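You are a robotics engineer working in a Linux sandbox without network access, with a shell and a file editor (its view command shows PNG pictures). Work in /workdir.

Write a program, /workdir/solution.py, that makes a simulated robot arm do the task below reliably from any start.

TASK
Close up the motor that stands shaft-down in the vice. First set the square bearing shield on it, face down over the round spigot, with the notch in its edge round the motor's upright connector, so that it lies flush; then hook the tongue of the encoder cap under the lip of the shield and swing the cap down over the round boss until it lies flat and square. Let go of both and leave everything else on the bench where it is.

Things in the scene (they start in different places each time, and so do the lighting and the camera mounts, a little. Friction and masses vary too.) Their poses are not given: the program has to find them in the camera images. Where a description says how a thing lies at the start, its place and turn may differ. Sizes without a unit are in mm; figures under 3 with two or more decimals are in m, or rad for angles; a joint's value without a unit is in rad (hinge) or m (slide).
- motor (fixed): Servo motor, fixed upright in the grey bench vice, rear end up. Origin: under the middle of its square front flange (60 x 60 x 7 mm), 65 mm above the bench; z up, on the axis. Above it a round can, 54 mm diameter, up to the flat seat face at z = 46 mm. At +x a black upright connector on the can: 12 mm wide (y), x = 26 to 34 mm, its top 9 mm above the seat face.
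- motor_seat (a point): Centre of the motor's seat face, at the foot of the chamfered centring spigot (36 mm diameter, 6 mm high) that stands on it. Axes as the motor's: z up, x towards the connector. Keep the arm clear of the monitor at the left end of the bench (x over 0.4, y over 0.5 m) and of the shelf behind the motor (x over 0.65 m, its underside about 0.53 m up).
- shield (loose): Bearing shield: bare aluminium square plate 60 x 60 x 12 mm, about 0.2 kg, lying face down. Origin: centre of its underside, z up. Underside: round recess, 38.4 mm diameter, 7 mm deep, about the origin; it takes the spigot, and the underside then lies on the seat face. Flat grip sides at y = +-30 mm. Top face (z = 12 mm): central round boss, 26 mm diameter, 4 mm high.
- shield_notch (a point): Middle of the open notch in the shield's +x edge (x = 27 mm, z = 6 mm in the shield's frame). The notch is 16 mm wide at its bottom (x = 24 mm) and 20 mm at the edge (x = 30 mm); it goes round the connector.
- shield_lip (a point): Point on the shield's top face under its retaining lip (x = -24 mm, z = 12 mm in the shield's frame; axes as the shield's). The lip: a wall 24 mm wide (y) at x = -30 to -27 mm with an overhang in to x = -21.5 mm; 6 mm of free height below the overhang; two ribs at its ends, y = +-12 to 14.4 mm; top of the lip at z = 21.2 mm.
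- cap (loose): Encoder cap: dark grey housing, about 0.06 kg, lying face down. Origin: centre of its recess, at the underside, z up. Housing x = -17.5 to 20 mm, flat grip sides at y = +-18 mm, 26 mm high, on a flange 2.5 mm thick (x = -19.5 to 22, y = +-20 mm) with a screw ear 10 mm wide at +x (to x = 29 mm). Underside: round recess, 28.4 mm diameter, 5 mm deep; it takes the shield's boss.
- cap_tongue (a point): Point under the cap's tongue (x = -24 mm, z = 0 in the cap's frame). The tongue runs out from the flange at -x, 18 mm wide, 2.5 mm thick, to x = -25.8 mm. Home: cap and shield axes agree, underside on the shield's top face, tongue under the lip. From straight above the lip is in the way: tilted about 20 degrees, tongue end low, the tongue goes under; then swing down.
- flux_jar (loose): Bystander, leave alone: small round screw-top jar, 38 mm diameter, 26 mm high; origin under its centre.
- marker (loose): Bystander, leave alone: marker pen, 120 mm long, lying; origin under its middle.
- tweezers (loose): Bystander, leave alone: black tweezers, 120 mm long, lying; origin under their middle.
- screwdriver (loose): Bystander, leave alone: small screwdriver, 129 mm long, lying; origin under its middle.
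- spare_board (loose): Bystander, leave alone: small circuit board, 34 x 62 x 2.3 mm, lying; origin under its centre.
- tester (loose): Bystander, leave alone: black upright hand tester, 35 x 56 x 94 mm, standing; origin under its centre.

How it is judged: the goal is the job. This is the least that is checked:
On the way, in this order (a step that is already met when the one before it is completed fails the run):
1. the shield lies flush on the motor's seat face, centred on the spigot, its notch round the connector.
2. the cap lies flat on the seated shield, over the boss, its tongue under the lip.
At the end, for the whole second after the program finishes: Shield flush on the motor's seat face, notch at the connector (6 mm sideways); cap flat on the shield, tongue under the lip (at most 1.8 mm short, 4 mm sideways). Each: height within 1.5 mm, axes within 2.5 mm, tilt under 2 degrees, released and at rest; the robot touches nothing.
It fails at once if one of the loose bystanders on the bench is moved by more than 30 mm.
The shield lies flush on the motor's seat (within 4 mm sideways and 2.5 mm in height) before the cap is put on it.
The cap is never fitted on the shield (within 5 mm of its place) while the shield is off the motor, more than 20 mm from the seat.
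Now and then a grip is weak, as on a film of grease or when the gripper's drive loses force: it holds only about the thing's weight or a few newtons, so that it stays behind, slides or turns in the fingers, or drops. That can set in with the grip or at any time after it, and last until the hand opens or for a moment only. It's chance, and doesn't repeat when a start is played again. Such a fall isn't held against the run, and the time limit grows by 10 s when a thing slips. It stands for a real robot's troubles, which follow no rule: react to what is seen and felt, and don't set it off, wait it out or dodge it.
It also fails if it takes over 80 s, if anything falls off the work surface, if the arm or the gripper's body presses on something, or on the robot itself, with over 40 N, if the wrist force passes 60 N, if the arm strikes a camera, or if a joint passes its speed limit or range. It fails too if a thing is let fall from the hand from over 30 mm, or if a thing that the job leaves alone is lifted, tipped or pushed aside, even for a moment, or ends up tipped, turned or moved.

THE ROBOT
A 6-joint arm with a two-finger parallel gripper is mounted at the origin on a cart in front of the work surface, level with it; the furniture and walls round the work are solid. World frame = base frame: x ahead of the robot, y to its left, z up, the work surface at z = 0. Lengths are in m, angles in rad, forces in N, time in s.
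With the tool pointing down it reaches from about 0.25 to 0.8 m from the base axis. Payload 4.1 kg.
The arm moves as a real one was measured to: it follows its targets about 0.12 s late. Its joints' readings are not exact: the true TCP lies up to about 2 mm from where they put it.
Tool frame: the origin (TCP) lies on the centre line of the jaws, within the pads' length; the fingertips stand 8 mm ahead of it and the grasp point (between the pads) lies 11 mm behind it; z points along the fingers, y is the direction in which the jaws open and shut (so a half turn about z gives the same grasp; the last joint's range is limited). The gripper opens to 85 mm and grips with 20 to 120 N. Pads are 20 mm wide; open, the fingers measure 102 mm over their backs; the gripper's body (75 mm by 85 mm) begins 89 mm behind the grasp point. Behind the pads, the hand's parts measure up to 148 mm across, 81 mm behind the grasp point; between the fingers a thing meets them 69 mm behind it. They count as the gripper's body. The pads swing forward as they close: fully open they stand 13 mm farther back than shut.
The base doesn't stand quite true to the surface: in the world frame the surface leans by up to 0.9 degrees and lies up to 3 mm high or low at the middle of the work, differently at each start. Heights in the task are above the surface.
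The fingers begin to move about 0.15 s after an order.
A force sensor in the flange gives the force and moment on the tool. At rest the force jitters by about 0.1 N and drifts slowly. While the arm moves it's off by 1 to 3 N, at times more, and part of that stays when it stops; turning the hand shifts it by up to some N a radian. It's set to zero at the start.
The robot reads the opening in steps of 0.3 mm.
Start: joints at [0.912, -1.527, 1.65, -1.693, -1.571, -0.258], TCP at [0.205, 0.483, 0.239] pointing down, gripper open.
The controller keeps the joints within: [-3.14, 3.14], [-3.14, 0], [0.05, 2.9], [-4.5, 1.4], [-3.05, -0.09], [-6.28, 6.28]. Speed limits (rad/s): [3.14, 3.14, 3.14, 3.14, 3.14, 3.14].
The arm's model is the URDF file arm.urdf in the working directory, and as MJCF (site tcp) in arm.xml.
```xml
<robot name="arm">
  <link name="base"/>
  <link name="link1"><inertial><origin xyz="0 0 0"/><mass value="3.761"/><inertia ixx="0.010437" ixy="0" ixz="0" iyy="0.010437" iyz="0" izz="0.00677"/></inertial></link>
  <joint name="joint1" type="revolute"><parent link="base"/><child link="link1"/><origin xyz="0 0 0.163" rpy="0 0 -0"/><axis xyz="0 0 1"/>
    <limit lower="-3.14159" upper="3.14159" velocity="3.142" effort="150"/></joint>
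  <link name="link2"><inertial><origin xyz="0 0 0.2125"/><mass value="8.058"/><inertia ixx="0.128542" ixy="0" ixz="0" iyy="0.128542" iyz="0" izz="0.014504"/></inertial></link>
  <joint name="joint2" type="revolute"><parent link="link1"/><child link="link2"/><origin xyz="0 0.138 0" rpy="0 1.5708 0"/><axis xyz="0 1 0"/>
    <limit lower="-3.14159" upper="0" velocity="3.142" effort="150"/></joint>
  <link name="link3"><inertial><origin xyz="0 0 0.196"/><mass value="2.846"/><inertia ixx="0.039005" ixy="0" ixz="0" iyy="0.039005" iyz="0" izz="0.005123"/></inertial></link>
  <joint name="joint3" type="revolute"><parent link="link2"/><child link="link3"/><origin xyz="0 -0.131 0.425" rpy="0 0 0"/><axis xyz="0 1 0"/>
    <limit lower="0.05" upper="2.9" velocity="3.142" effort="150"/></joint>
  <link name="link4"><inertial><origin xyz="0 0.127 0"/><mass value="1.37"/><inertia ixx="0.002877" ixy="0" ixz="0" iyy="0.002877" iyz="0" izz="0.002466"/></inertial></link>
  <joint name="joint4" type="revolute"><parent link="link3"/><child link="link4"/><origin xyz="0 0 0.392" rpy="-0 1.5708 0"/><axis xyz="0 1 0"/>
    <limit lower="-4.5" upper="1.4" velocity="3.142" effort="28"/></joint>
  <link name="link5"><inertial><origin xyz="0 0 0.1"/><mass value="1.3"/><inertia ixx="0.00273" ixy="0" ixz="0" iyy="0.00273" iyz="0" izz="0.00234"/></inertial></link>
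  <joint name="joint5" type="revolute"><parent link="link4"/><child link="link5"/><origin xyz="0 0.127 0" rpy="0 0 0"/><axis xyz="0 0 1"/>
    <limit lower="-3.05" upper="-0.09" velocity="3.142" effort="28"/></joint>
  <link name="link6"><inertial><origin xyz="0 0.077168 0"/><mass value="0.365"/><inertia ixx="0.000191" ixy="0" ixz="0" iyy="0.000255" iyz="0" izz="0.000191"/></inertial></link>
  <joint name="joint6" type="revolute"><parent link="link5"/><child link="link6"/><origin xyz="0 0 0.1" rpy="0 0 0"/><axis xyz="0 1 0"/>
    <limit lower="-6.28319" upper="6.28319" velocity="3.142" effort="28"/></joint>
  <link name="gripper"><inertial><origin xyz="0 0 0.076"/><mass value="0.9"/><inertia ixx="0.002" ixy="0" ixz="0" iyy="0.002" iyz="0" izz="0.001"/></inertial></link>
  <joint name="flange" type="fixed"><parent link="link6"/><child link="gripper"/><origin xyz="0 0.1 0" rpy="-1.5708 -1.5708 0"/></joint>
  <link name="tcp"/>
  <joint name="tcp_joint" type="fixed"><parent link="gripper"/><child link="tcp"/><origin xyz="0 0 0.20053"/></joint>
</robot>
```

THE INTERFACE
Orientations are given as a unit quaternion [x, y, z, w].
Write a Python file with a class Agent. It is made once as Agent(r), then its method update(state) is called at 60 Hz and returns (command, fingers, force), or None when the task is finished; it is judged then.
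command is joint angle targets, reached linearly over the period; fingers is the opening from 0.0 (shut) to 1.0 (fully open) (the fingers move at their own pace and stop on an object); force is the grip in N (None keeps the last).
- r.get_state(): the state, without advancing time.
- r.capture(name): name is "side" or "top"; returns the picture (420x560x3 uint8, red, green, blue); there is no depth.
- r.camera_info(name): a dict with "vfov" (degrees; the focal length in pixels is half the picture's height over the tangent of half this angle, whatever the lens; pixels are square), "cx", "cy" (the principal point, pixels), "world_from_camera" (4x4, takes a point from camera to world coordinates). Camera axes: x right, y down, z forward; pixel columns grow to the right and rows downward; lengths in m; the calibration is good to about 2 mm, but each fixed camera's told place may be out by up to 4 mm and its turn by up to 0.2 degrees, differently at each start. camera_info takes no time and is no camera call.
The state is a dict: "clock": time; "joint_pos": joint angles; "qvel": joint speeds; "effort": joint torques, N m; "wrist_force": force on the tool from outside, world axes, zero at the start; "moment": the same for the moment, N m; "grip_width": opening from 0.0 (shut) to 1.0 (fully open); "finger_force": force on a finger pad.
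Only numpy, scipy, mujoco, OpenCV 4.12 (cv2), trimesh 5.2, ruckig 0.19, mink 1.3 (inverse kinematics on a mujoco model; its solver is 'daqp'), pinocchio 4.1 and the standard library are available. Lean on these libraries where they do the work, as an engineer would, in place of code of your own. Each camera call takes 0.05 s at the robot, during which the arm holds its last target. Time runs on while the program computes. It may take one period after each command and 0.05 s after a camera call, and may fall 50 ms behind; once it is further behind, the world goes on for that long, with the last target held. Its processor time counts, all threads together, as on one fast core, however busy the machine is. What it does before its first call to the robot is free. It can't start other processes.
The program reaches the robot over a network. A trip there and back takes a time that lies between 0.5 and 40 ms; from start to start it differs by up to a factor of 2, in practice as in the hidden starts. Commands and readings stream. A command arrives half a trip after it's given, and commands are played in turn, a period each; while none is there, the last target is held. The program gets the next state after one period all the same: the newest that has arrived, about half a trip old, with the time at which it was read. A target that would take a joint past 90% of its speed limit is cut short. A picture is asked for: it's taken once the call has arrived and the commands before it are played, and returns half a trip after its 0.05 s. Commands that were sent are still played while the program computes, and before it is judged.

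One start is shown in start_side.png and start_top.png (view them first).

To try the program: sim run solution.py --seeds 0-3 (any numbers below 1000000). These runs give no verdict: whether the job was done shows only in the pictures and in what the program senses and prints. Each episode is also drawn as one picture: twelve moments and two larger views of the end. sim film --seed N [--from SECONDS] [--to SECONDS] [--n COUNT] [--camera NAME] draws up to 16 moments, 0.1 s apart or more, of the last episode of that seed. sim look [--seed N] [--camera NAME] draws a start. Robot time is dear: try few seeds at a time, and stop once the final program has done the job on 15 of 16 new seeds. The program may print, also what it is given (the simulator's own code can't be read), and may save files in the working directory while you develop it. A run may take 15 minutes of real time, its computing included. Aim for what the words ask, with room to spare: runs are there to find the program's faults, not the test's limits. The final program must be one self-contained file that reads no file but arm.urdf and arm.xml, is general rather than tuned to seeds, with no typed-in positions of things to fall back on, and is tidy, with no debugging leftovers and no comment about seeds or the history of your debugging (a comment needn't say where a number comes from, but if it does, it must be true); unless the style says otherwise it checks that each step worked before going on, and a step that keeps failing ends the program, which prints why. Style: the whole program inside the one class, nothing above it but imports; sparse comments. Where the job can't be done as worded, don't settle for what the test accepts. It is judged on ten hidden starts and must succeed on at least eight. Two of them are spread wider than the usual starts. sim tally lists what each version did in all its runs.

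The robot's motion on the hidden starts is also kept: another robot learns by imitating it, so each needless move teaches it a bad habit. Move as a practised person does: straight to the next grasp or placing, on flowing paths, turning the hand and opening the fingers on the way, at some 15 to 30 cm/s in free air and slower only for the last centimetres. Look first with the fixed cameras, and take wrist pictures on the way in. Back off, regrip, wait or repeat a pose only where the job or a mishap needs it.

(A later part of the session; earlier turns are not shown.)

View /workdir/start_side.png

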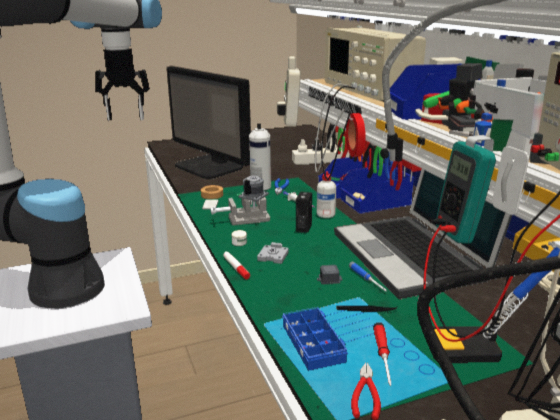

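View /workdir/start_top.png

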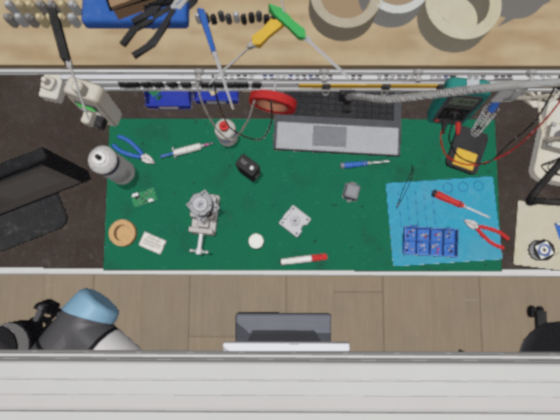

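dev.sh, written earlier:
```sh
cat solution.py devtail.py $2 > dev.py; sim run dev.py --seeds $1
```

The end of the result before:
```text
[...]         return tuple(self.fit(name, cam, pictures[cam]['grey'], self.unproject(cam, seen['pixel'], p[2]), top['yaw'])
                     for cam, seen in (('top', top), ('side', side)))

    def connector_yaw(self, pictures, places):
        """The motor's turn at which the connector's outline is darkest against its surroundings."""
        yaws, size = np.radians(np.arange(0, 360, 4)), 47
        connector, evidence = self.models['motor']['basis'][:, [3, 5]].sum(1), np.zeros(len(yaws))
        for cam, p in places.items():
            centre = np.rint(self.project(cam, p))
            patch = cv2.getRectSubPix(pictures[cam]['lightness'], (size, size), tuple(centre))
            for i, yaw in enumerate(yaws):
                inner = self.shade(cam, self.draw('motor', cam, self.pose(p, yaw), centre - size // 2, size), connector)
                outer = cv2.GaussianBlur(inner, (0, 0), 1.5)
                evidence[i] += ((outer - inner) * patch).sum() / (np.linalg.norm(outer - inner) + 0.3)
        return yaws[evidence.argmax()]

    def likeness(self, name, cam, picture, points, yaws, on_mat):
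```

```bash
cd /workdir && cat -n solution.py
```

```bash
cd /workdir && cat dev.sh devtail.py inj.py extra.py; ls
```

```text
     1	from collections import deque
     2	
     3	import cv2
     4	import mujoco
     5	import numpy as np
     6	from ruckig import ControlInterface, InputParameter, OutputParameter, Result, Ruckig
     7	from scipy.interpolate import BSpline
     8	from scipy.optimize import least_squares
     9	from scipy.spatial.transform import Rotation
    10	
    11	
    12	class Agent:
    13	    """Seats the bearing shield on the motor, then hooks the encoder cap on to it.
    14	
    15	    The cameras' errors are larger than the clearances, so sightings and touches are fused
    16	    in one estimate, and each part goes in tilted and finds its place by feel.
    17	    """
    18	
    19	    DT = 1 / 60
    20	    UP = np.array([0.0, 0.0, 1.0])
    21	    STROKE = 0.085
    22	    GRIP = 55.0
    23	    STIFFNESS = 15000.0
    24	    TOOL_LENGTH = 0.2
    25	    SEAT = 0.111
    26	    PLATE = 0.012
    27	    TRAVEL_HEIGHT = 0.155
    28	    TRIES = 4
    29	    WIDTH = {'shield': 0.060, 'cap': 0.036}
    30	    TILT = {'shield': np.radians(8), 'cap': np.radians(20)}
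    31	    GRASP = {'shield': np.array([0.0, 0.0, 0.0075]), 'cap': np.array([0.001, 0.0, 0.0167])}
    32	    FLEX = {'shield': 0.0013, 'cap': 0.0007}
    33	    TONGUE = np.array([-0.0258, 0.0, 0.0])
    34	    HEEL = np.array([-0.028, 0.0, 0.0])
    35	    BLUR = {'top': 0.88, 'side': 0.74}
    36	
    37	    def __init__(self, r):
    38	        cv2.setNumThreads(1)
    39	        self.robot = r
    40	        self.models = self.build_models()
    41	        self.arm = mujoco.MjModel.from_xml_path('arm.xml')
    42	        self.data = mujoco.MjData(self.arm)
    43	        self.cameras = {}
    44	        for cam in ('top', 'side'):
    45	            info = r.camera_info(cam)
    46	            self.cameras[cam] = (np.array(info['world_from_camera']), 210 / np.tan(np.radians(info['vfov'] / 2)),
    47	                                 np.array([info['cx'], info['cy']]))
    48	        self.q = np.array(r.get_state()['joint_pos'])
    49	        self.goal = self.forward(self.q)
    50	        self.opening = self.STROKE
    51	        self.forces, self.moments = deque(maxlen=12), deque(maxlen=12)
    52	        self.sightings, self.touches, self.estimate = [], [], np.zeros(15)
    53	        self.held, self.seating, self.slipped = None, None, False
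    54	        self.motor = self.first_mat = self.in_hand = self.grasp_pose = self.tare = None
    55	        self.job = self.work()
    56	
    57	    def update(self, state):
    58	        self.tcp = self.forward(state['joint_pos'])
    59	        self.width = state['grip_width'] * self.STROKE
    60	        self.pad_force = state['finger_force']
    61	        self.forces.append(np.array(state['wrist_force']))
    62	        self.moments.append(np.array(state['moment']))
    63	        if self.held and self.pad_force < 0.6 * self.GRIP:
    64	            self.slipped = True
    65	        try:
    66	            next(self.job)
    67	        except StopIteration:
    68	            return None
    69	        except RuntimeError as reason:
    70	            print('Stopped:', reason)
    71	            return None
    72	        self.q = self.inverse(self.goal)
    73	        return self.q, self.opening / self.STROKE, self.GRIP
    74	
    75	    # The job
    76	
    77	    def work(self):
    78	        pictures = self.look()
    79	        self.first_mat = pictures['top']['mat']
    80	        self.motor = self.locate('motor', pictures)
    81	        shield, cap = self.locate('shield', pictures), self.locate('cap', pictures)
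    82	        spot, tries = None, {'shield': 0, 'cap': 0}
    83	        while not self.is_home(cap):
    84	            name = 'cap' if cap['on_motor'] or self.is_seated(shield) else 'shield'
    85	            tries[name] += 1
    86	            if tries[name] > self.TRIES:
    87	                raise RuntimeError(f'the {name} is not in place after {self.TRIES} tries')
    88	            if cap['on_motor']:
    89	                yield from self.reach(cap)
    90	                yield from self.take_off(cap, spot)
    91	            else:
    92	                spot = self.pose(self.place(cap), cap['yaw'])
    93	                yield from self.reach(cap if name == 'cap' else shield)
    94	                if name == 'shield' and (yield from self.fit_shield(shield)):
    95	                    yield from self.reach(cap)
    96	                    name = 'cap' if self.shield_looks_centred() else 'shield'
    97	                if name == 'cap' and (yield from self.fit_cap(cap, shield)):
    98	                    break
    99	            print(f'The {name} may not be in place; looking again.')
   100	            yield from self.stand_clear()
   101	            pictures = self.look()
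   102	            cap = self.locate('cap', pictures)
   103	            if not cap['on_motor']:
   104	                shield = self.locate('shield', pictures)
   105	        print('The shield is seated and the cap is home.')
   106	
   107	    def fit_shield(self, shield):
   108	        """Lip side low, the recess is hooked over the spigot, drawn against it and laid flat."""
   109	        self.seating, tilt = None, self.TILT['shield']
   110	
   111	        def seat():
   112	            return self.pose(self.place(self.motor), self.motor['yaw'])
   113	
   114	        if not (yield from self.fetch(shield, lambda: seat() @ self.pose([-0.003, 0, 0.005], pitch=-tilt))):
   115	            return False
   116	        frame = seat()
   117	        hooked = yield from self.draw_against_spigot(frame)
   118	        flat = yield from self.lay_flat(frame, self.HEEL, tilt, duration=0.7, shift=-0.002, leeway=0.0035)
   119	        if hooked and flat:
   120	            self.seating = dict(part=shield, picked=self.grasp_pose, placed=self.tcp.copy(), slipped=self.slipped)
   121	            self.solve()
   122	        yield from self.release()
   123	        return hooked and flat
   124	
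   125	    def fit_cap(self, cap, shield):
   126	        """Tongue low, the cap slides down the boss's edge and under the lip, then swings flat."""
   127	        tilt = self.TILT['cap']
   128	        entry = self.pose([-0.0178, 0, 0.0022], pitch=-tilt) @ self.pose(-self.TONGUE)
   129	
   130	        def home():
   131	            return self.shield_pose(shield) @ self.pose([0, 0, self.PLATE])
   132	
   133	        if not (yield from self.fetch(cap, lambda: home() @ entry)):
   134	            return False
   135	        frame = home()
   136	        hooked = yield from self.slide_under_lip(frame)
   137	        flat = yield from self.lay_flat(frame, self.TONGUE, tilt, duration=1.1, shift=0.0009, leeway=0.002)
   138	        yield from self.release()
   139	        if not (hooked and flat) or self.slipped:
   140	            return False
   141	        yield from self.move([self.goal[:3, 3] - 0.06 * self.goal[:3, 2]])
   142	        yield from self.pause(0.1)
   143	        return self.cap_looks_home()
   144	
   145	    def take_off(self, cap, spot):
   146	        """Unhook a cap that sits askew and set it back on the bench."""
   147	        if not (yield from self.grasp(cap)):
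   148	            return
   149	        tilted = self.goal @ self.in_hand @ self.pose(self.TONGUE + [0.002, 0, 0.001], pitch=-self.TILT['cap'])
   150	        for back in (0, 0.009):
   151	            hand = tilted @ self.pose([back, 0, 0] - self.TONGUE) @ np.linalg.inv(self.in_hand)
   152	            yield from self.move([hand[:3, 3]], hand[:3, :3], speed=0.03)
   153	        hand = spot @ np.linalg.inv(self.in_hand)
   154	        yield from self.move(self.route(hand[:3, 3] + 0.016 * self.UP, self.UP), hand[:3, :3], end_speed=0.025)
   155	        if (yield from self.lower(hand[2, 3])):
   156	            yield from self.release()
   157	
   158	    def is_seated(self, shield):
   159	        off = self.place(shield) - self.place(self.motor)
   160	        return np.hypot(*off[:2]) < 0.003 and off[2] < 0.0025 and np.cos(shield['yaw'] - self.motor['yaw']) > 0.98
   161	
   162	    def is_home(self, cap):
   163	        """The cap lies this low only if both it and the shield are flat."""
   164	        off = self.place(cap) - self.place(self.motor) - self.PLATE * self.UP
   165	        square = np.cos(cap['yaw'] - self.motor['yaw']) > 0.97
   166	        return square and np.hypot(*off[:2]) < 0.0035 and -0.002 < off[2] < 0.0027
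   167	
   168	    def shield_looks_centred(self):
   169	        seen = self.fit('shield', 'top', self.look(['top'])['top']['grey'], self.motor['start'], self.motor['yaw'])
   170	        off = np.linalg.norm(self.unproject('top', seen['pixel'], self.SEAT) - self.motor['start'])
   171	        return seen['misfit'] < 0.4 and off < 0.0035 and np.cos(seen['yaw'] - self.motor['yaw']) > 0.98
   172	
   173	    def cap_looks_home(self):
   174	        p = self.unproject('side', self.motor['side'], self.SEAT) + self.PLATE * self.UP
   175	        seen = self.fit('cap', 'side', self.look(['side'])['side']['grey'], p, self.motor['yaw'], turn=False)
   176	        across, down = seen['pixel'] - self.project('side', p)
   177	        return seen['misfit'] < 0.65 and abs(across) < 1.4 and abs(down) < 1.1
   178	
   179	    # Handling
   180	
   181	    def reach(self, part):
   182	        name, yaw = part['name'], part['yaw']
   183	        # The hand leans at the grasp so that it stays clear of the shelf when the part is tilted.
   184	        lean = np.radians(3 if name == 'shield' else 11 - 3 * np.cos(yaw) - 6 * np.cos(self.motor['yaw']))
   185	        grasps = [self.pose(self.place(part), yaw) @ self.pose(self.GRASP[name], pitch=lean) @ np.diag([s, -s, -1, 1])
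   186	                  for s in (1, -1)]
   187	        target = max(grasps, key=lambda T: T[:3, 1] @ self.goal[:3, 1])
   188	        path = self.route(target[:3, 3], -target[:3, 2])
   189	        yield from self.move(path, target[:3, :3], opening=self.WIDTH[name] + 0.019)
   190	
   191	    def route(self, there, approach=None):
   192	        """Corners of a path that leaves upward, passes over the things on the bench and comes down on the place."""
   193	        here, fall = self.goal[:3, 3], self.TRAVEL_HEIGHT - there[2]
   194	        if approach is not None:
   195	            return self.way_up() + [there + h * approach for h in (max(fall, 0.065), 0.04, 0)]
   196	        if np.hypot(*(there - here)[:2]) < 0.025:
   197	            top = max(here[2], there[2]) + 0.012
   198	            return [np.r_[here[:2], top], np.r_[there[:2], top], there]
   199	        return self.way_up() + [there + max(fall, 0.02) * self.UP, there]
   200	
   201	    def way_up(self):
   202	        here = self.goal[:3, 3]
   203	        if here[2] > self.TRAVEL_HEIGHT + 0.01:
   204	            return []
   205	        return [here + h * self.UP for h in (0.022, max(self.TRAVEL_HEIGHT - here[2], 0.05))]
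   206	
   207	    def fetch(self, part, target):
   208	        """Pick the part up, carry it over target() and lower it until it touches."""
   209	        def weak_at_start():
   210	            return self.slipped and np.linalg.norm(self.tcp[:3, 3] - start) < 0.008
   211	
   212	        def pressing():
   213	            return self.forces[-1][2] - unloaded > 8
   214	
   215	        for _ in range(self.TRIES):
   216	            unloaded = self.forces[-1][2]
   217	            if not (yield from self.grasp(part)):
   218	                return False
   219	            start, hand = self.goal[:3, 3].copy(), target() @ np.linalg.inv(self.in_hand)
   220	            path = self.route(hand[:3, 3] + 0.014 * self.UP)
   221	            if (yield from self.move(path, hand[:3, :3], end_speed=0.025, abort=weak_at_start)) or self.dropped():
   222	                return (yield from self.lower(hand[2, 3]))
   223	            print(f'The grip on the {self.held} went weak; gripping again.')
   224	            yield from self.move([start + 0.001 * self.UP], speed=0.014, abort=pressing)
   225	            yield from self.release()
   226	            yield from self.move([start], speed=0.05)
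   227	        return False
   228	
   229	    def grasp(self, part):
   230	        name, size = part['name'], self.WIDTH[part['name']]
   231	        for _ in range(3):
   232	            offset = yield from self.close(size)
   233	            if abs(self.width - size + 0.002) > 0.007:
   234	                print(f'The {name} is not between the fingers.')
   235	                break
   236	            if 'felt' not in part and not part['on_motor']:
   237	                part['felt'] = offset
   238	                self.touches.append((part, self.goal[:3, 3] + offset * self.goal[:3, 1], self.goal[:3, 1].copy()))
   239	                self.solve()
   240	            if self.pad_force > 0.8 * self.GRIP:
   241	                self.held, self.slipped, self.grasp_pose = name, False, self.goal.copy()
   242	                self.in_hand = self.hand_offset(part, self.grasp_pose)
   243	                return True
   244	            print(f'The grip on the {name} is weak; gripping again.')
   245	            yield from self.release(size + 0.010)
   246	        yield from self.release(size + 0.019)
   247	        return False
   248	
   249	    def close(self, size):
   250	        """Close the fingers; returns how far off centre the part lay, from when and which pad met it first."""
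   251	        first, push = None, 0.0
   252	        self.opening = self.width
   253	        for _ in range(70):
   254	            self.opening = self.opening - 0.055 * self.DT if self.opening > size - 0.005 else 0.0
   255	            before = self.width
   256	            if first is None:
   257	                moment, place = np.mean(list(self.moments)[-4:], 0), self.tcp[:3, 3]
   258	            yield
   259	            if first is None and self.pad_force > 0.005:
   260	                first = (before + self.width) / 2
   261	            if first is not None and self.width > size and self.pad_force < 3:
   262	                bent = (self.tcp[:3, 3] - place) @ self.tcp[:3, 1]
   263	                push += self.STIFFNESS * bent - (self.moments[-1] - moment) @ self.tcp[:3, 0] / self.TOOL_LENGTH
   264	            if self.pad_force > 0.8 * self.GRIP or self.width < size - 0.012:
   265	                break
   266	        return np.sign(push) * ((first or size) - size) / 2
   267	
   268	    def hand_offset(self, part, hand):
   269	        """The part's pose in the tool frame: the pads centre it, and carry it forward as they squeeze."""
   270	        offset = np.linalg.inv(hand) @ self.pose(self.place(part), part['yaw'])
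   271	        offset[1, 3] = 0
   272	        offset[2, 3] += self.FLEX[part['name']]
   273	        return offset
   274	
   275	    def shield_pose(self, shield):
   276	        """Where the seated shield lies: as the hand left it, unless it had moved in the fingers."""
   277	        if self.seating is None:
< truncated lines 278-543 >
   544	        return (len(self.sightings) < 3 or self.first_mat[under].mean() > 0.4
   545	                or any(np.linalg.norm(p - part['start']) < 0.035 for part in self.sightings[1:3]))
   546	
   547	    def sight_on_motor(self, name, pictures):
   548	        """Find a part lying on the motor, in place or not."""
   549	        z, yaw = self.SEAT + (self.PLATE if name == 'cap' else 0), self.motor['yaw']
   550	        points = np.r_[self.motor['start'][:2], z] + 0.001 * np.mgrid[-14:15, -14:15, 0:1].reshape(3, -1).T
   551	        yaws = yaw + np.radians([-20, -10, 0, 10, 20])
   552	        shape = 'housing' if name == 'cap' else name  # the cap's flange is lost in its shadow on the shield
   553	        scores = self.likeness(shape, 'top', pictures['top'], points, yaws, on_mat=False)
   554	        k, i = np.unravel_index(scores.argmax(), scores.shape)
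   555	        starts = [(points[i], yaws[k])]
   556	        starts += [(self.pose(points.mean(0), yaw)[:3] @ [x, 0, 0, 1], yaw) for x in (-0.005, 0, 0.005)]
   557	        found = []
   558	        for start in starts:
   559	            top = self.fit(shape, 'top', pictures['top']['grey'], *start, steps=4, inside=name == 'cap')
   560	            p = self.unproject('top', top['pixel'], z)
   561	            side = self.fit_side(name, pictures, p, top['yaw'])
   562	            across, down = side['pixel'] - self.side_pixel(p)
   563	            if top['misfit'] < (0.32 if name == 'shield' else 0.6) and side['misfit'] < 0.6 and abs(across) < 2 and down < 2:
   564	                found.append((top['misfit'] + side['misfit'] + 0.1 * abs(across), top, side))
   565	        return self.record(name, *min(found, key=lambda f: f[0])[1:], z, 0.02, True) if found else None
   566	
   567	    def side_pixel(self, p):
   568	        """Where the side camera shows a point that the top camera puts at p, going by the motor."""
   569	        return self.project('side', p) + self.motor['side'] - self.project('side', self.motor['start'])
   570	
   571	    def fit_side(self, name, pictures, p, yaw):
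   572	        if name == 'motor':
   573	            pixels = self.project('side', p) + 2.5 * np.mgrid[-1:2, -1:2].reshape(2, -1).T
   574	        else:
   575	            pixels = self.side_pixel(p) + [[0, -1.5], [0, 1.5]]
   576	        return min((self.fit(name, 'side', pictures['side']['grey'], self.unproject('side', pixel, p[2]), yaw, turn=False)
   577	                    for pixel in pixels), key=lambda seen: seen['misfit'])
   578	
   579	    def identify(self, name, pictures, p, yaw):
   580	        """Fit the part near p in both pictures, settling which way round it lies."""
   581	        top = self.fit(name, 'top', pictures['top']['grey'], p, yaw)
   582	        p = self.unproject('top', top['pixel'], p[2])
   583	        q = self.unproject('side', self.fit_side(name, pictures, p, top['yaw'])['pixel'], p[2])
   584	        if name == 'motor':
   585	            yaws = self.connector_yaw(pictures, {'top': p, 'side': q}) + np.radians([-10, 0, 10])
   586	        else:
   587	            yaws = top['yaw'] + np.arange(4) * np.pi / 2
   588	        tops = [self.fit(name, 'top', pictures['top']['grey'], p, yaw) for yaw in yaws]
   589	        pairs = [(top, self.fit(name, 'side', pictures['side']['grey'], q, top['yaw'])) for top in tops]
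   590	        top, side = min(pairs, key=lambda pair: pair[0]['misfit'] + 0.5 * pair[1]['misfit'])
   591	        if name == 'motor':
   592	            side = self.fit_side(name, pictures, self.unproject('top', top['pixel'], p[2]), top['yaw'])
   593	        return tuple(self.fit(name, cam, pictures[cam]['grey'], self.unproject(cam, seen['pixel'], p[2]), top['yaw'])
   594	                     for cam, seen in (('top', top), ('side', side)))
   595	
   596	    def connector_yaw(self, pictures, places):
   597	        """The motor's turn at which the connector's outline is darkest against its surroundings."""
   598	        yaws, size = np.radians(np.arange(0, 360, 4)), 47
   599	        connector, evidence = self.models['motor']['basis'][:, [3, 5]].sum(1), np.zeros(len(yaws))
   600	        for cam, p in places.items():
   601	            centre = np.rint(self.project(cam, p))
   602	            patch = cv2.getRectSubPix(pictures[cam]['lightness'], (size, size), tuple(centre))
   603	            for i, yaw in enumerate(yaws):
   604	                inner = self.shade(cam, self.draw('motor', cam, self.pose(p, yaw), centre - size // 2, size), connector)
   605	                outer = cv2.GaussianBlur(inner, (0, 0), 1.5)
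   606	                evidence[i] += ((outer - inner) * patch).sum() / (np.linalg.norm(outer - inner) + 0.3)
   607	        return yaws[evidence.argmax()]
   608	
   609	    def likeness(self, name, cam, picture, points, yaws, on_mat):
   610	        """For each turn, how well the picture correlates with the part standing at each of the points."""
   611	        model, size = self.models[name], 41
   612	        uv = np.rint(self.project(cam, points)).astype(int).clip(0, np.array(picture['grey'].shape[::-1]) - 1)
   613	        low, high = uv.min(0), uv.max(0)
   614	        grey, mat = (cv2.getRectSubPix(picture[k], tuple(high - low + size), tuple((low + high) / 2))
   615	                     for k in ('grey', 'mat'))
   616	        middle, scores = points.mean(0), []
   617	        for yaw in yaws:
   618	            labels = self.draw(name, cam, self.pose(middle, yaw), self.project(cam, middle) - size // 2, size)
   619	            template = self.shade(cam, labels, model['basis'] @ model['shades'])
   620	            mask = (labels[2::4, 2::4] > 0).astype(np.float32)
   621	            bare = cv2.matchTemplate(mat, mask, cv2.TM_CCORR) / mask.sum()
   622	            if on_mat:
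   623	                mask = cv2.dilate(mask, np.ones((5, 5), np.uint8))
   624	            template = (template - template[mask > 0].mean()) * mask
   625	            match, total, squares = (cv2.matchTemplate(a, b, cv2.TM_CCORR)
   626	                                     for a, b in ((grey, template), (grey, mask), (grey ** 2, mask)))
   627	            spread = np.sqrt(np.maximum(squares - total ** 2 / mask.sum(), 0) + 50 * mask.sum())
   628	            score = match / spread / np.linalg.norm(template) - bare
   629	            if cam == 'side':
   630	                score = cv2.dilate(score, np.ones((11, 11), np.uint8))  # the cameras disagree by some pixels
   631	            scores.append(score[uv[:, 1] - low[1], uv[:, 0] - low[0]])
   632	        return np.array(scores)
   633	
   634	    def fit(self, name, cam, image, p, yaw, turn=True, steps=8, inside=False):
   635	        """Slide and turn a drawing of the part until it matches the picture."""
   636	        model = self.models[name]
   637	        uv = self.project(cam, model['vertices'] @ self.pose(p, yaw)[:3, :3].T + p)
   638	        size = int(np.ptp(uv, axis=0).max()) + 14
   639	        corner = np.rint((uv.min(0) + uv.max(0) - size) / 2)
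   640	        patch = cv2.getRectSubPix(image, (size, size), tuple(corner + (size - 1) / 2))
   641	        solid = np.r_[0, np.ones(len(model['faces']))]
   642	        shift, weight = np.zeros(2), np.ones((size, size), np.float32)
   643	        light = 1.0
   644	        for n in range(steps):
   645	            labels = self.draw(name, cam, self.pose(p, yaw), corner - shift, size)
   646	            cover = self.shade(cam, labels, solid)
   647	            outside = (cover < 0.02).astype(np.float32)
   648	            back = cv2.GaussianBlur(patch * outside, (0, 0), 1.3) / (cv2.GaussianBlur(outside, (0, 0), 1.3) + 1e-6)
   649	            near = cover > 0.8 if inside else cv2.dilate(cover, np.ones((3, 3), np.uint8)) > 0.1
   650	            A = np.stack([self.shade(cam, labels, b)[near] for b in model['basis'].T], 1)
   651	            want, w = (patch - (1 - cover) * back)[near], weight[near]
   652	            usual = A @ model['shades']
   653	            if n:  # shadows: the light may vary slowly across the part
   654	                drawn = self.shade(cam, labels, model['basis'] @ shades)
   655	                trust = drawn * (cover > 0.9)
   656	                ratio = [cv2.GaussianBlur(a * trust, (0, 0), 2.5) + 30 for a in (patch, drawn)]
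   657	                light = np.clip(ratio[0] / ratio[1], 0.6, 1.6)[near]
   658	                A, usual = A * light[:, None], usual * light
   659	            gain = (usual * w) @ want / ((usual * w) @ usual)
   660	            shades = gain * model['shades'] + np.linalg.solve((A.T * w) @ A + 8 * np.eye(A.shape[1]),
   661	                                                              (A.T * w) @ (want - gain * usual))
   662	            error = want - A @ shades
   663	
   664	            def drawing(d):
   665	                moved = self.draw(name, cam, self.pose(p, yaw + d[2]), corner - shift - d[:2], size)
   666	                return (self.shade(cam, moved, model['basis'] @ shades)[near] * light
   667	                        - (self.shade(cam, moved, solid) * back)[near])
   668	
   669	            nudges = np.diag([0.25, 0.25, 0.04])[:3 if turn else 2]
   670	            J = np.stack([(drawing(d) - drawing(-d)) / (2 * d.sum()) for d in nudges], 1)
   671	            weight[near] = w = 1 / (1 + (error / (2.5 * error.std() + 1e-3)) ** 2)
   672	            step = np.r_[np.linalg.solve((J.T * w) @ J + np.eye(len(nudges)), (J.T * w) @ error), 0]
   673	            shift += np.clip(1.2 * step[:2], -1.5, 1.5)
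   674	            yaw += np.clip(1.2 * step[2], -0.2, 0.2)
   675	            if n and np.abs(step[:2]).max() < 0.04 and abs(step[2]) < 0.004:
   676	                break
   677	        return dict(pixel=self.project(cam, p) + shift, yaw=yaw, misfit=error.std() / (patch[near].std() + 1e-3))
   678	
   679	    def draw(self, name, cam, T, corner, size):
   680	        """Face numbers of a part in a picture window, four samples to the pixel each way."""
   681	        model = self.models[name]
   682	        uv = self.project(cam, model['vertices'] @ T[:3, :3].T + T[:3, 3]) - corner
   683	        uv = np.rint((uv * 4 + 1.5) * 16).astype(np.int32)
   684	        sight = (self.cameras[cam][0][:3, 3] - T[:3, 3]) @ T[:3, :3] - model['centres']
   685	        facing = (sight * model['normals']).sum(1) > 0
   686	        labels = np.zeros((size * 4, size * 4), np.uint8)
   687	        for i in np.lexsort((-np.linalg.norm(sight, axis=1), model['layers'])):
   688	            if facing[i]:
   689	                cv2.fillPoly(labels, [uv[model['faces'][i]]], int(i) + 1, shift=4)
   690	        return labels
   691	
   692	    def shade(self, cam, labels, values):
   693	        table = np.zeros(256, np.float32)
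   694	        table[:len(values)] = values
   695	        small = cv2.resize(cv2.LUT(labels, table), None, fx=0.25, fy=0.25, interpolation=cv2.INTER_AREA)
   696	        return cv2.GaussianBlur(small, (5, 5), self.BLUR[cam])
   697	
   698	    def project(self, cam, points):
   699	        T, focal, centre = self.cameras[cam]
   700	        p = (points - T[:3, 3]) @ T[:3, :3]
   701	        return p[..., :2] / p[..., 2:] * focal + centre
   702	
   703	    def unproject(self, cam, pixel, z):
   704	        T, focal, centre = self.cameras[cam]
   705	        ray = T[:3, :3] @ np.r_[(pixel - centre) / focal, 1]
   706	        return T[:3, 3] + ray * (z - T[2, 3]) / ray[2]
   707	
   708	    @staticmethod
   709	    def build_models():
   710	        def box(x0, x1, y, cut=0.0):
   711	            if not cut:
   712	                return np.array([[x0, -y], [x1, -y], [x1, y], [x0, y]])
   713	            return np.array([[x0, cut - y], [x0 + cut, -y], [x1 - cut, -y], [x1, cut - y],
   714	                             [x1, y - cut], [x1 - cut, y], [x0 + cut, y], [x0, y - cut]])
   715	
   716	        def disc(radius, x=0.0, y=0.0, n=16):
   717	            a = np.arange(n) * 2 * np.pi / n
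   718	            return np.c_[np.cos(a), np.sin(a)] * radius * (1 + 3.3 / n ** 2) + [x, y]
   719	
   720	        # Prisms in mm: outline, bottom, top, shade of the walls, shade of the top, top outline if it differs.
   721	        plate = np.insert(box(-30, 30, 30, 1.0), 4, [[30, -10], [24, -8], [24, 8], [30, 10]], 0)
   722	        shield = [(plate, 0, 12, 0, 1), (disc(13), 12, 16, 0, 1), (box(-30, -27, 14.4), 12, 18, 0, 1),
   723	                  (disc(4, n=8), 16, 16, 0, 2), (box(-30, -21.5, 14.4), 18, 21.2, 0, 1)]
   724	        shield += [(disc(2, x, y, 6), 12, 12, 0, 2) for x in (-22.5, 22.5) for y in (-22.5, 22.5)]
   725	        flange = np.insert(box(-19.5, 22, 20, 2), 4, [[22, -5], [26, -5], [29, -2], [29, 2], [26, 5], [22, 5]], 0)
   726	        flange = np.vstack([flange, [[-19.5, 9], [-25.8, 9], [-25.8, -9], [-19.5, -9]]])
   727	        housing = box(-17.5, 20, 18, 2)
   728	        cap = [(flange, 0, 2.5, 0, 1), (housing, 2.5, 23.3, 0, 1), (housing, 23.3, 26, 2, 1, box(-14.8, 17.3, 15.3, 2))]
   729	        plug = box(26, 34, 6)
   730	        motor = [(box(-30, 30, 30, 1.5), -46, -39, 0, 1), (disc(27), -39, -7, 2, 1), (plug, -39, -7, 3, 3),
   731	                 (disc(27), -7, 0, 0, 1), (plug, -7, 0, 3, 3), (disc(18), 0, 6, 0, 4), (plug, 0, 9, 3, 5),
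   732	                 (disc(8, n=10), 6, 6, 0, 6)]
   733	        models = {}
   734	        for name, prisms, shades in (('shield', shield, [0.44, 1, 0.5]), ('cap', cap, [0.24, 0.72, 0.48]),
   735	                                     ('housing', cap[1:], [0.24, 0.72, 0.55]),
   736	                                     ('motor', motor, [0.45, 0.85, 0.25, 0.13, 1.05, 0.35, 0.85])):
   737	            vertices, faces, rows = [], [], []
   738	            for outline, z0, z1, wall, top, *upper in prisms:
   739	                n, k = len(outline), len(vertices)
   740	                vertices += [(*p, z0) for p in outline] + [(*p, z1) for p in (upper[0] if upper else outline)]
   741	                for i in range(n if z1 > z0 else 0):
   742	                    faces.append(k + np.array([i, (i + 1) % n, (i + 1) % n + n, i + n]))
   743	                    a, b, _, d = (np.array(vertices[j]) for j in faces[-1])
   744	                    normal = np.cross(b - a, d - a)
   745	                    rows.append((*normal / np.linalg.norm(normal), z0, wall))
   746	                faces.append(k + n + np.arange(n))
   747	                rows.append((0, 0, 1, z1 - 0.1 * (z1 > z0), top))
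   748	            vertices, rows = np.array(vertices) / 1000, np.array(rows)
   749	            basis = np.c_[np.eye(len(shades))[rows[:, 4].astype(int)], rows[:, :2] * 0.5]
   750	            models[name] = dict(vertices=vertices, faces=faces, normals=rows[:, :3], layers=rows[:, 3],
   751	                                centres=np.array([vertices[f].mean(0) for f in faces]), shades=np.r_[shades, 0, 0],
   752	                                basis=np.vstack([np.zeros(basis.shape[1]), basis]))
   753	        return models
```

```text
cat solution.py devtail.py $2 > dev.py; sim run dev.py --seeds $1


import pickle, time, inspect
Base = Agent
class Cam:
    def __init__(s, r, a): s.r, s.a = r, a
    def capture(s, n):
        im = s.r.capture(n); s.a.pics.append((n, len(s.a.log), im)); return im
class Agent(Base):
    def __init__(s, r):
        super().__init__(r); s.log = []; s.pics = []; s.robot = Cam(r, s); s.notes = []; s.last = None; s.t0 = time.time()
    def say(s, *a):
        with np.printoptions(precision=1, suppress=True):
            t = ' '.join(str(x) for x in a); print(t); s.notes.append(t)
    def record(s, name, top, side, z, slack, on_motor):
        p = super().record(name, top, side, z, slack, on_motor)
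        s.say('seen', name, s.place(p) * 1e3, 'yaw %.1f' % (np.degrees(p['yaw']) % 360), 'mis %.2f %.2f' % (top['misfit'], side['misfit']),
              *(['off', (s.place(p) - s.place(s.motor)) * 1e3] if on_motor else []))
        return p
    def grasp(s, part):
        b = s.place(part).copy(); ok = yield from super().grasp(part)
        s.say('grasp', part['name'], ok, 'felt %.1f' % (part.get('felt', 9) * 1e3), 'shift', (s.place(part) - b) * 1e3, 't %.1f' % s.state['clock']); return ok
    def rel(s, frame): return (np.linalg.inv(frame) @ s.tcp @ s.in_hand)[:3, 3] * 1e3
    def draw_against_spigot(s, frame):
        s.frame = frame; b = s.rel(frame); ok = yield from super().draw_against_spigot(frame)
        s.say(' slide', ok, b, '->', s.rel(frame), 't %.1f' % s.state['clock']); return ok
    def slide_under_lip(s, frame):
        s.frame = frame; b = s.rel(frame); ok = yield from super().slide_under_lip(frame)
        s.say(' slide', ok, b, '->', s.rel(frame), 't %.1f' % s.state['clock']); return ok
    def cap_looks_home(s):
        ok = super().cap_looks_home(); s.say(' final look', ok, s.lastfit); return ok
    def shield_looks_centred(s):
        ok = super().shield_looks_centred(); s.say(' shield look', ok, s.lastfit, 'slipped' * s.slipped); return ok
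    def fit(s, name, cam, image, p, *a, **k):
        r = super().fit(name, cam, image, p, *a, **k); s.lastfit = '%s %.2f' % ((r['pixel'] - s.project(cam, p)).round(2), r['misfit']); return r
    def press(s, frame, *a):
        b = s.rel(frame); ok = yield from super().press(frame, *a)
        s.say(' press', ok, b, '->', s.rel(frame), 't %.1f' % s.state['clock']); return ok
    def update(s, state):
        s.state = state; out = super().update(state)
        g, names = s.job, []
        while g is not None and inspect.isgenerator(g): names.append(g.gi_code.co_name); g = g.gi_yieldfrom
        s.log.append(dict(state, tcp=s.tcp, goal=s.goal.copy(), tag=names[-1], held=s.held, opening=s.opening, tare=getattr(s, 'tare', 0), in_hand=getattr(s, 'in_hand', None), frame=getattr(s, 'frame', None)))
        weak = s.held is not None and s.pad_force < 35
        if weak != s.last and (weak or s.held): s.say('  WEAK' if weak else '  firm again', names[-1], 't %.2f ff %.1f w %.1f' % (state['clock'], s.pad_force, s.width * 1e3))
        s.last = weak
        if out is None or (names[-1] == 'pause' and s.log[-2]['tag'] != 'pause'):
            m = s.sightings[0]['start'] if s.sightings else [0, 0]
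            pickle.dump(dict(log=s.log, pics=s.pics, cams=s.cameras, notes=s.notes, sightings=s.sightings), open('/workdir/data/r_%d_%d_%d.pkl' % (s.t0, m[0] * 1e3, m[1] * 1e3), 'wb'))
        return out
    n1 = n2 = 0
    def fit_shield(s, shield):
        s.n1 += 1
        if s.n1 > 1: return (yield from super().fit_shield(shield))
        yield from s.grasp(shield)
        R = s.pose([0,0,0], 2.0)[:3,:3] @ s.goal[:3,:3]
        yield from s.move([s.goal[:3,3] + [0,0,.03], s.goal[:3,3] + [-.01,-.01,.03], s.goal[:3,3] + [-.01,-.01,.008]], R)
        yield from s.release(); return False
    def slide_under_lip(s, home):
        s.n2 += 1
        if s.n2 > 1: return (yield from super().slide_under_lip(home))
        while s.part_in(home, s.goal)[0] > 0.005:
            s.comply(home, np.array([-.008, 0, -.004]), 0.006); yield
        return True
    def work(s):
        yield from super().work()
        pass
        yield from s.stand_clear(); p = s.look()
        s.sight_on_motor('shield', p); s.sight_on_motor('cap', p)
arm.urdf
arm.xml
big.png
data
dev.py
dev.sh
devtail.py
ed.py
ev.py
ev2.py
exp1.py
extra.py
extra2.py
f.png
f_cap.png
f_motor.png
f_shield.png
grab.py
inj.py
inj2.py
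l1.py
l2.py
looks.txt
m_side.png
m_top.png
mot.pkl
o.txt
o2.txt
off.py
pics
solution.py
start_side.png
start_top.png
t1.py
t2.py
t3.py
v1.py
v2.py
v3.py
v4.py
v5.py
v6.py
vis.py
z_cp.png
z_mot.png
z_sh.png
```

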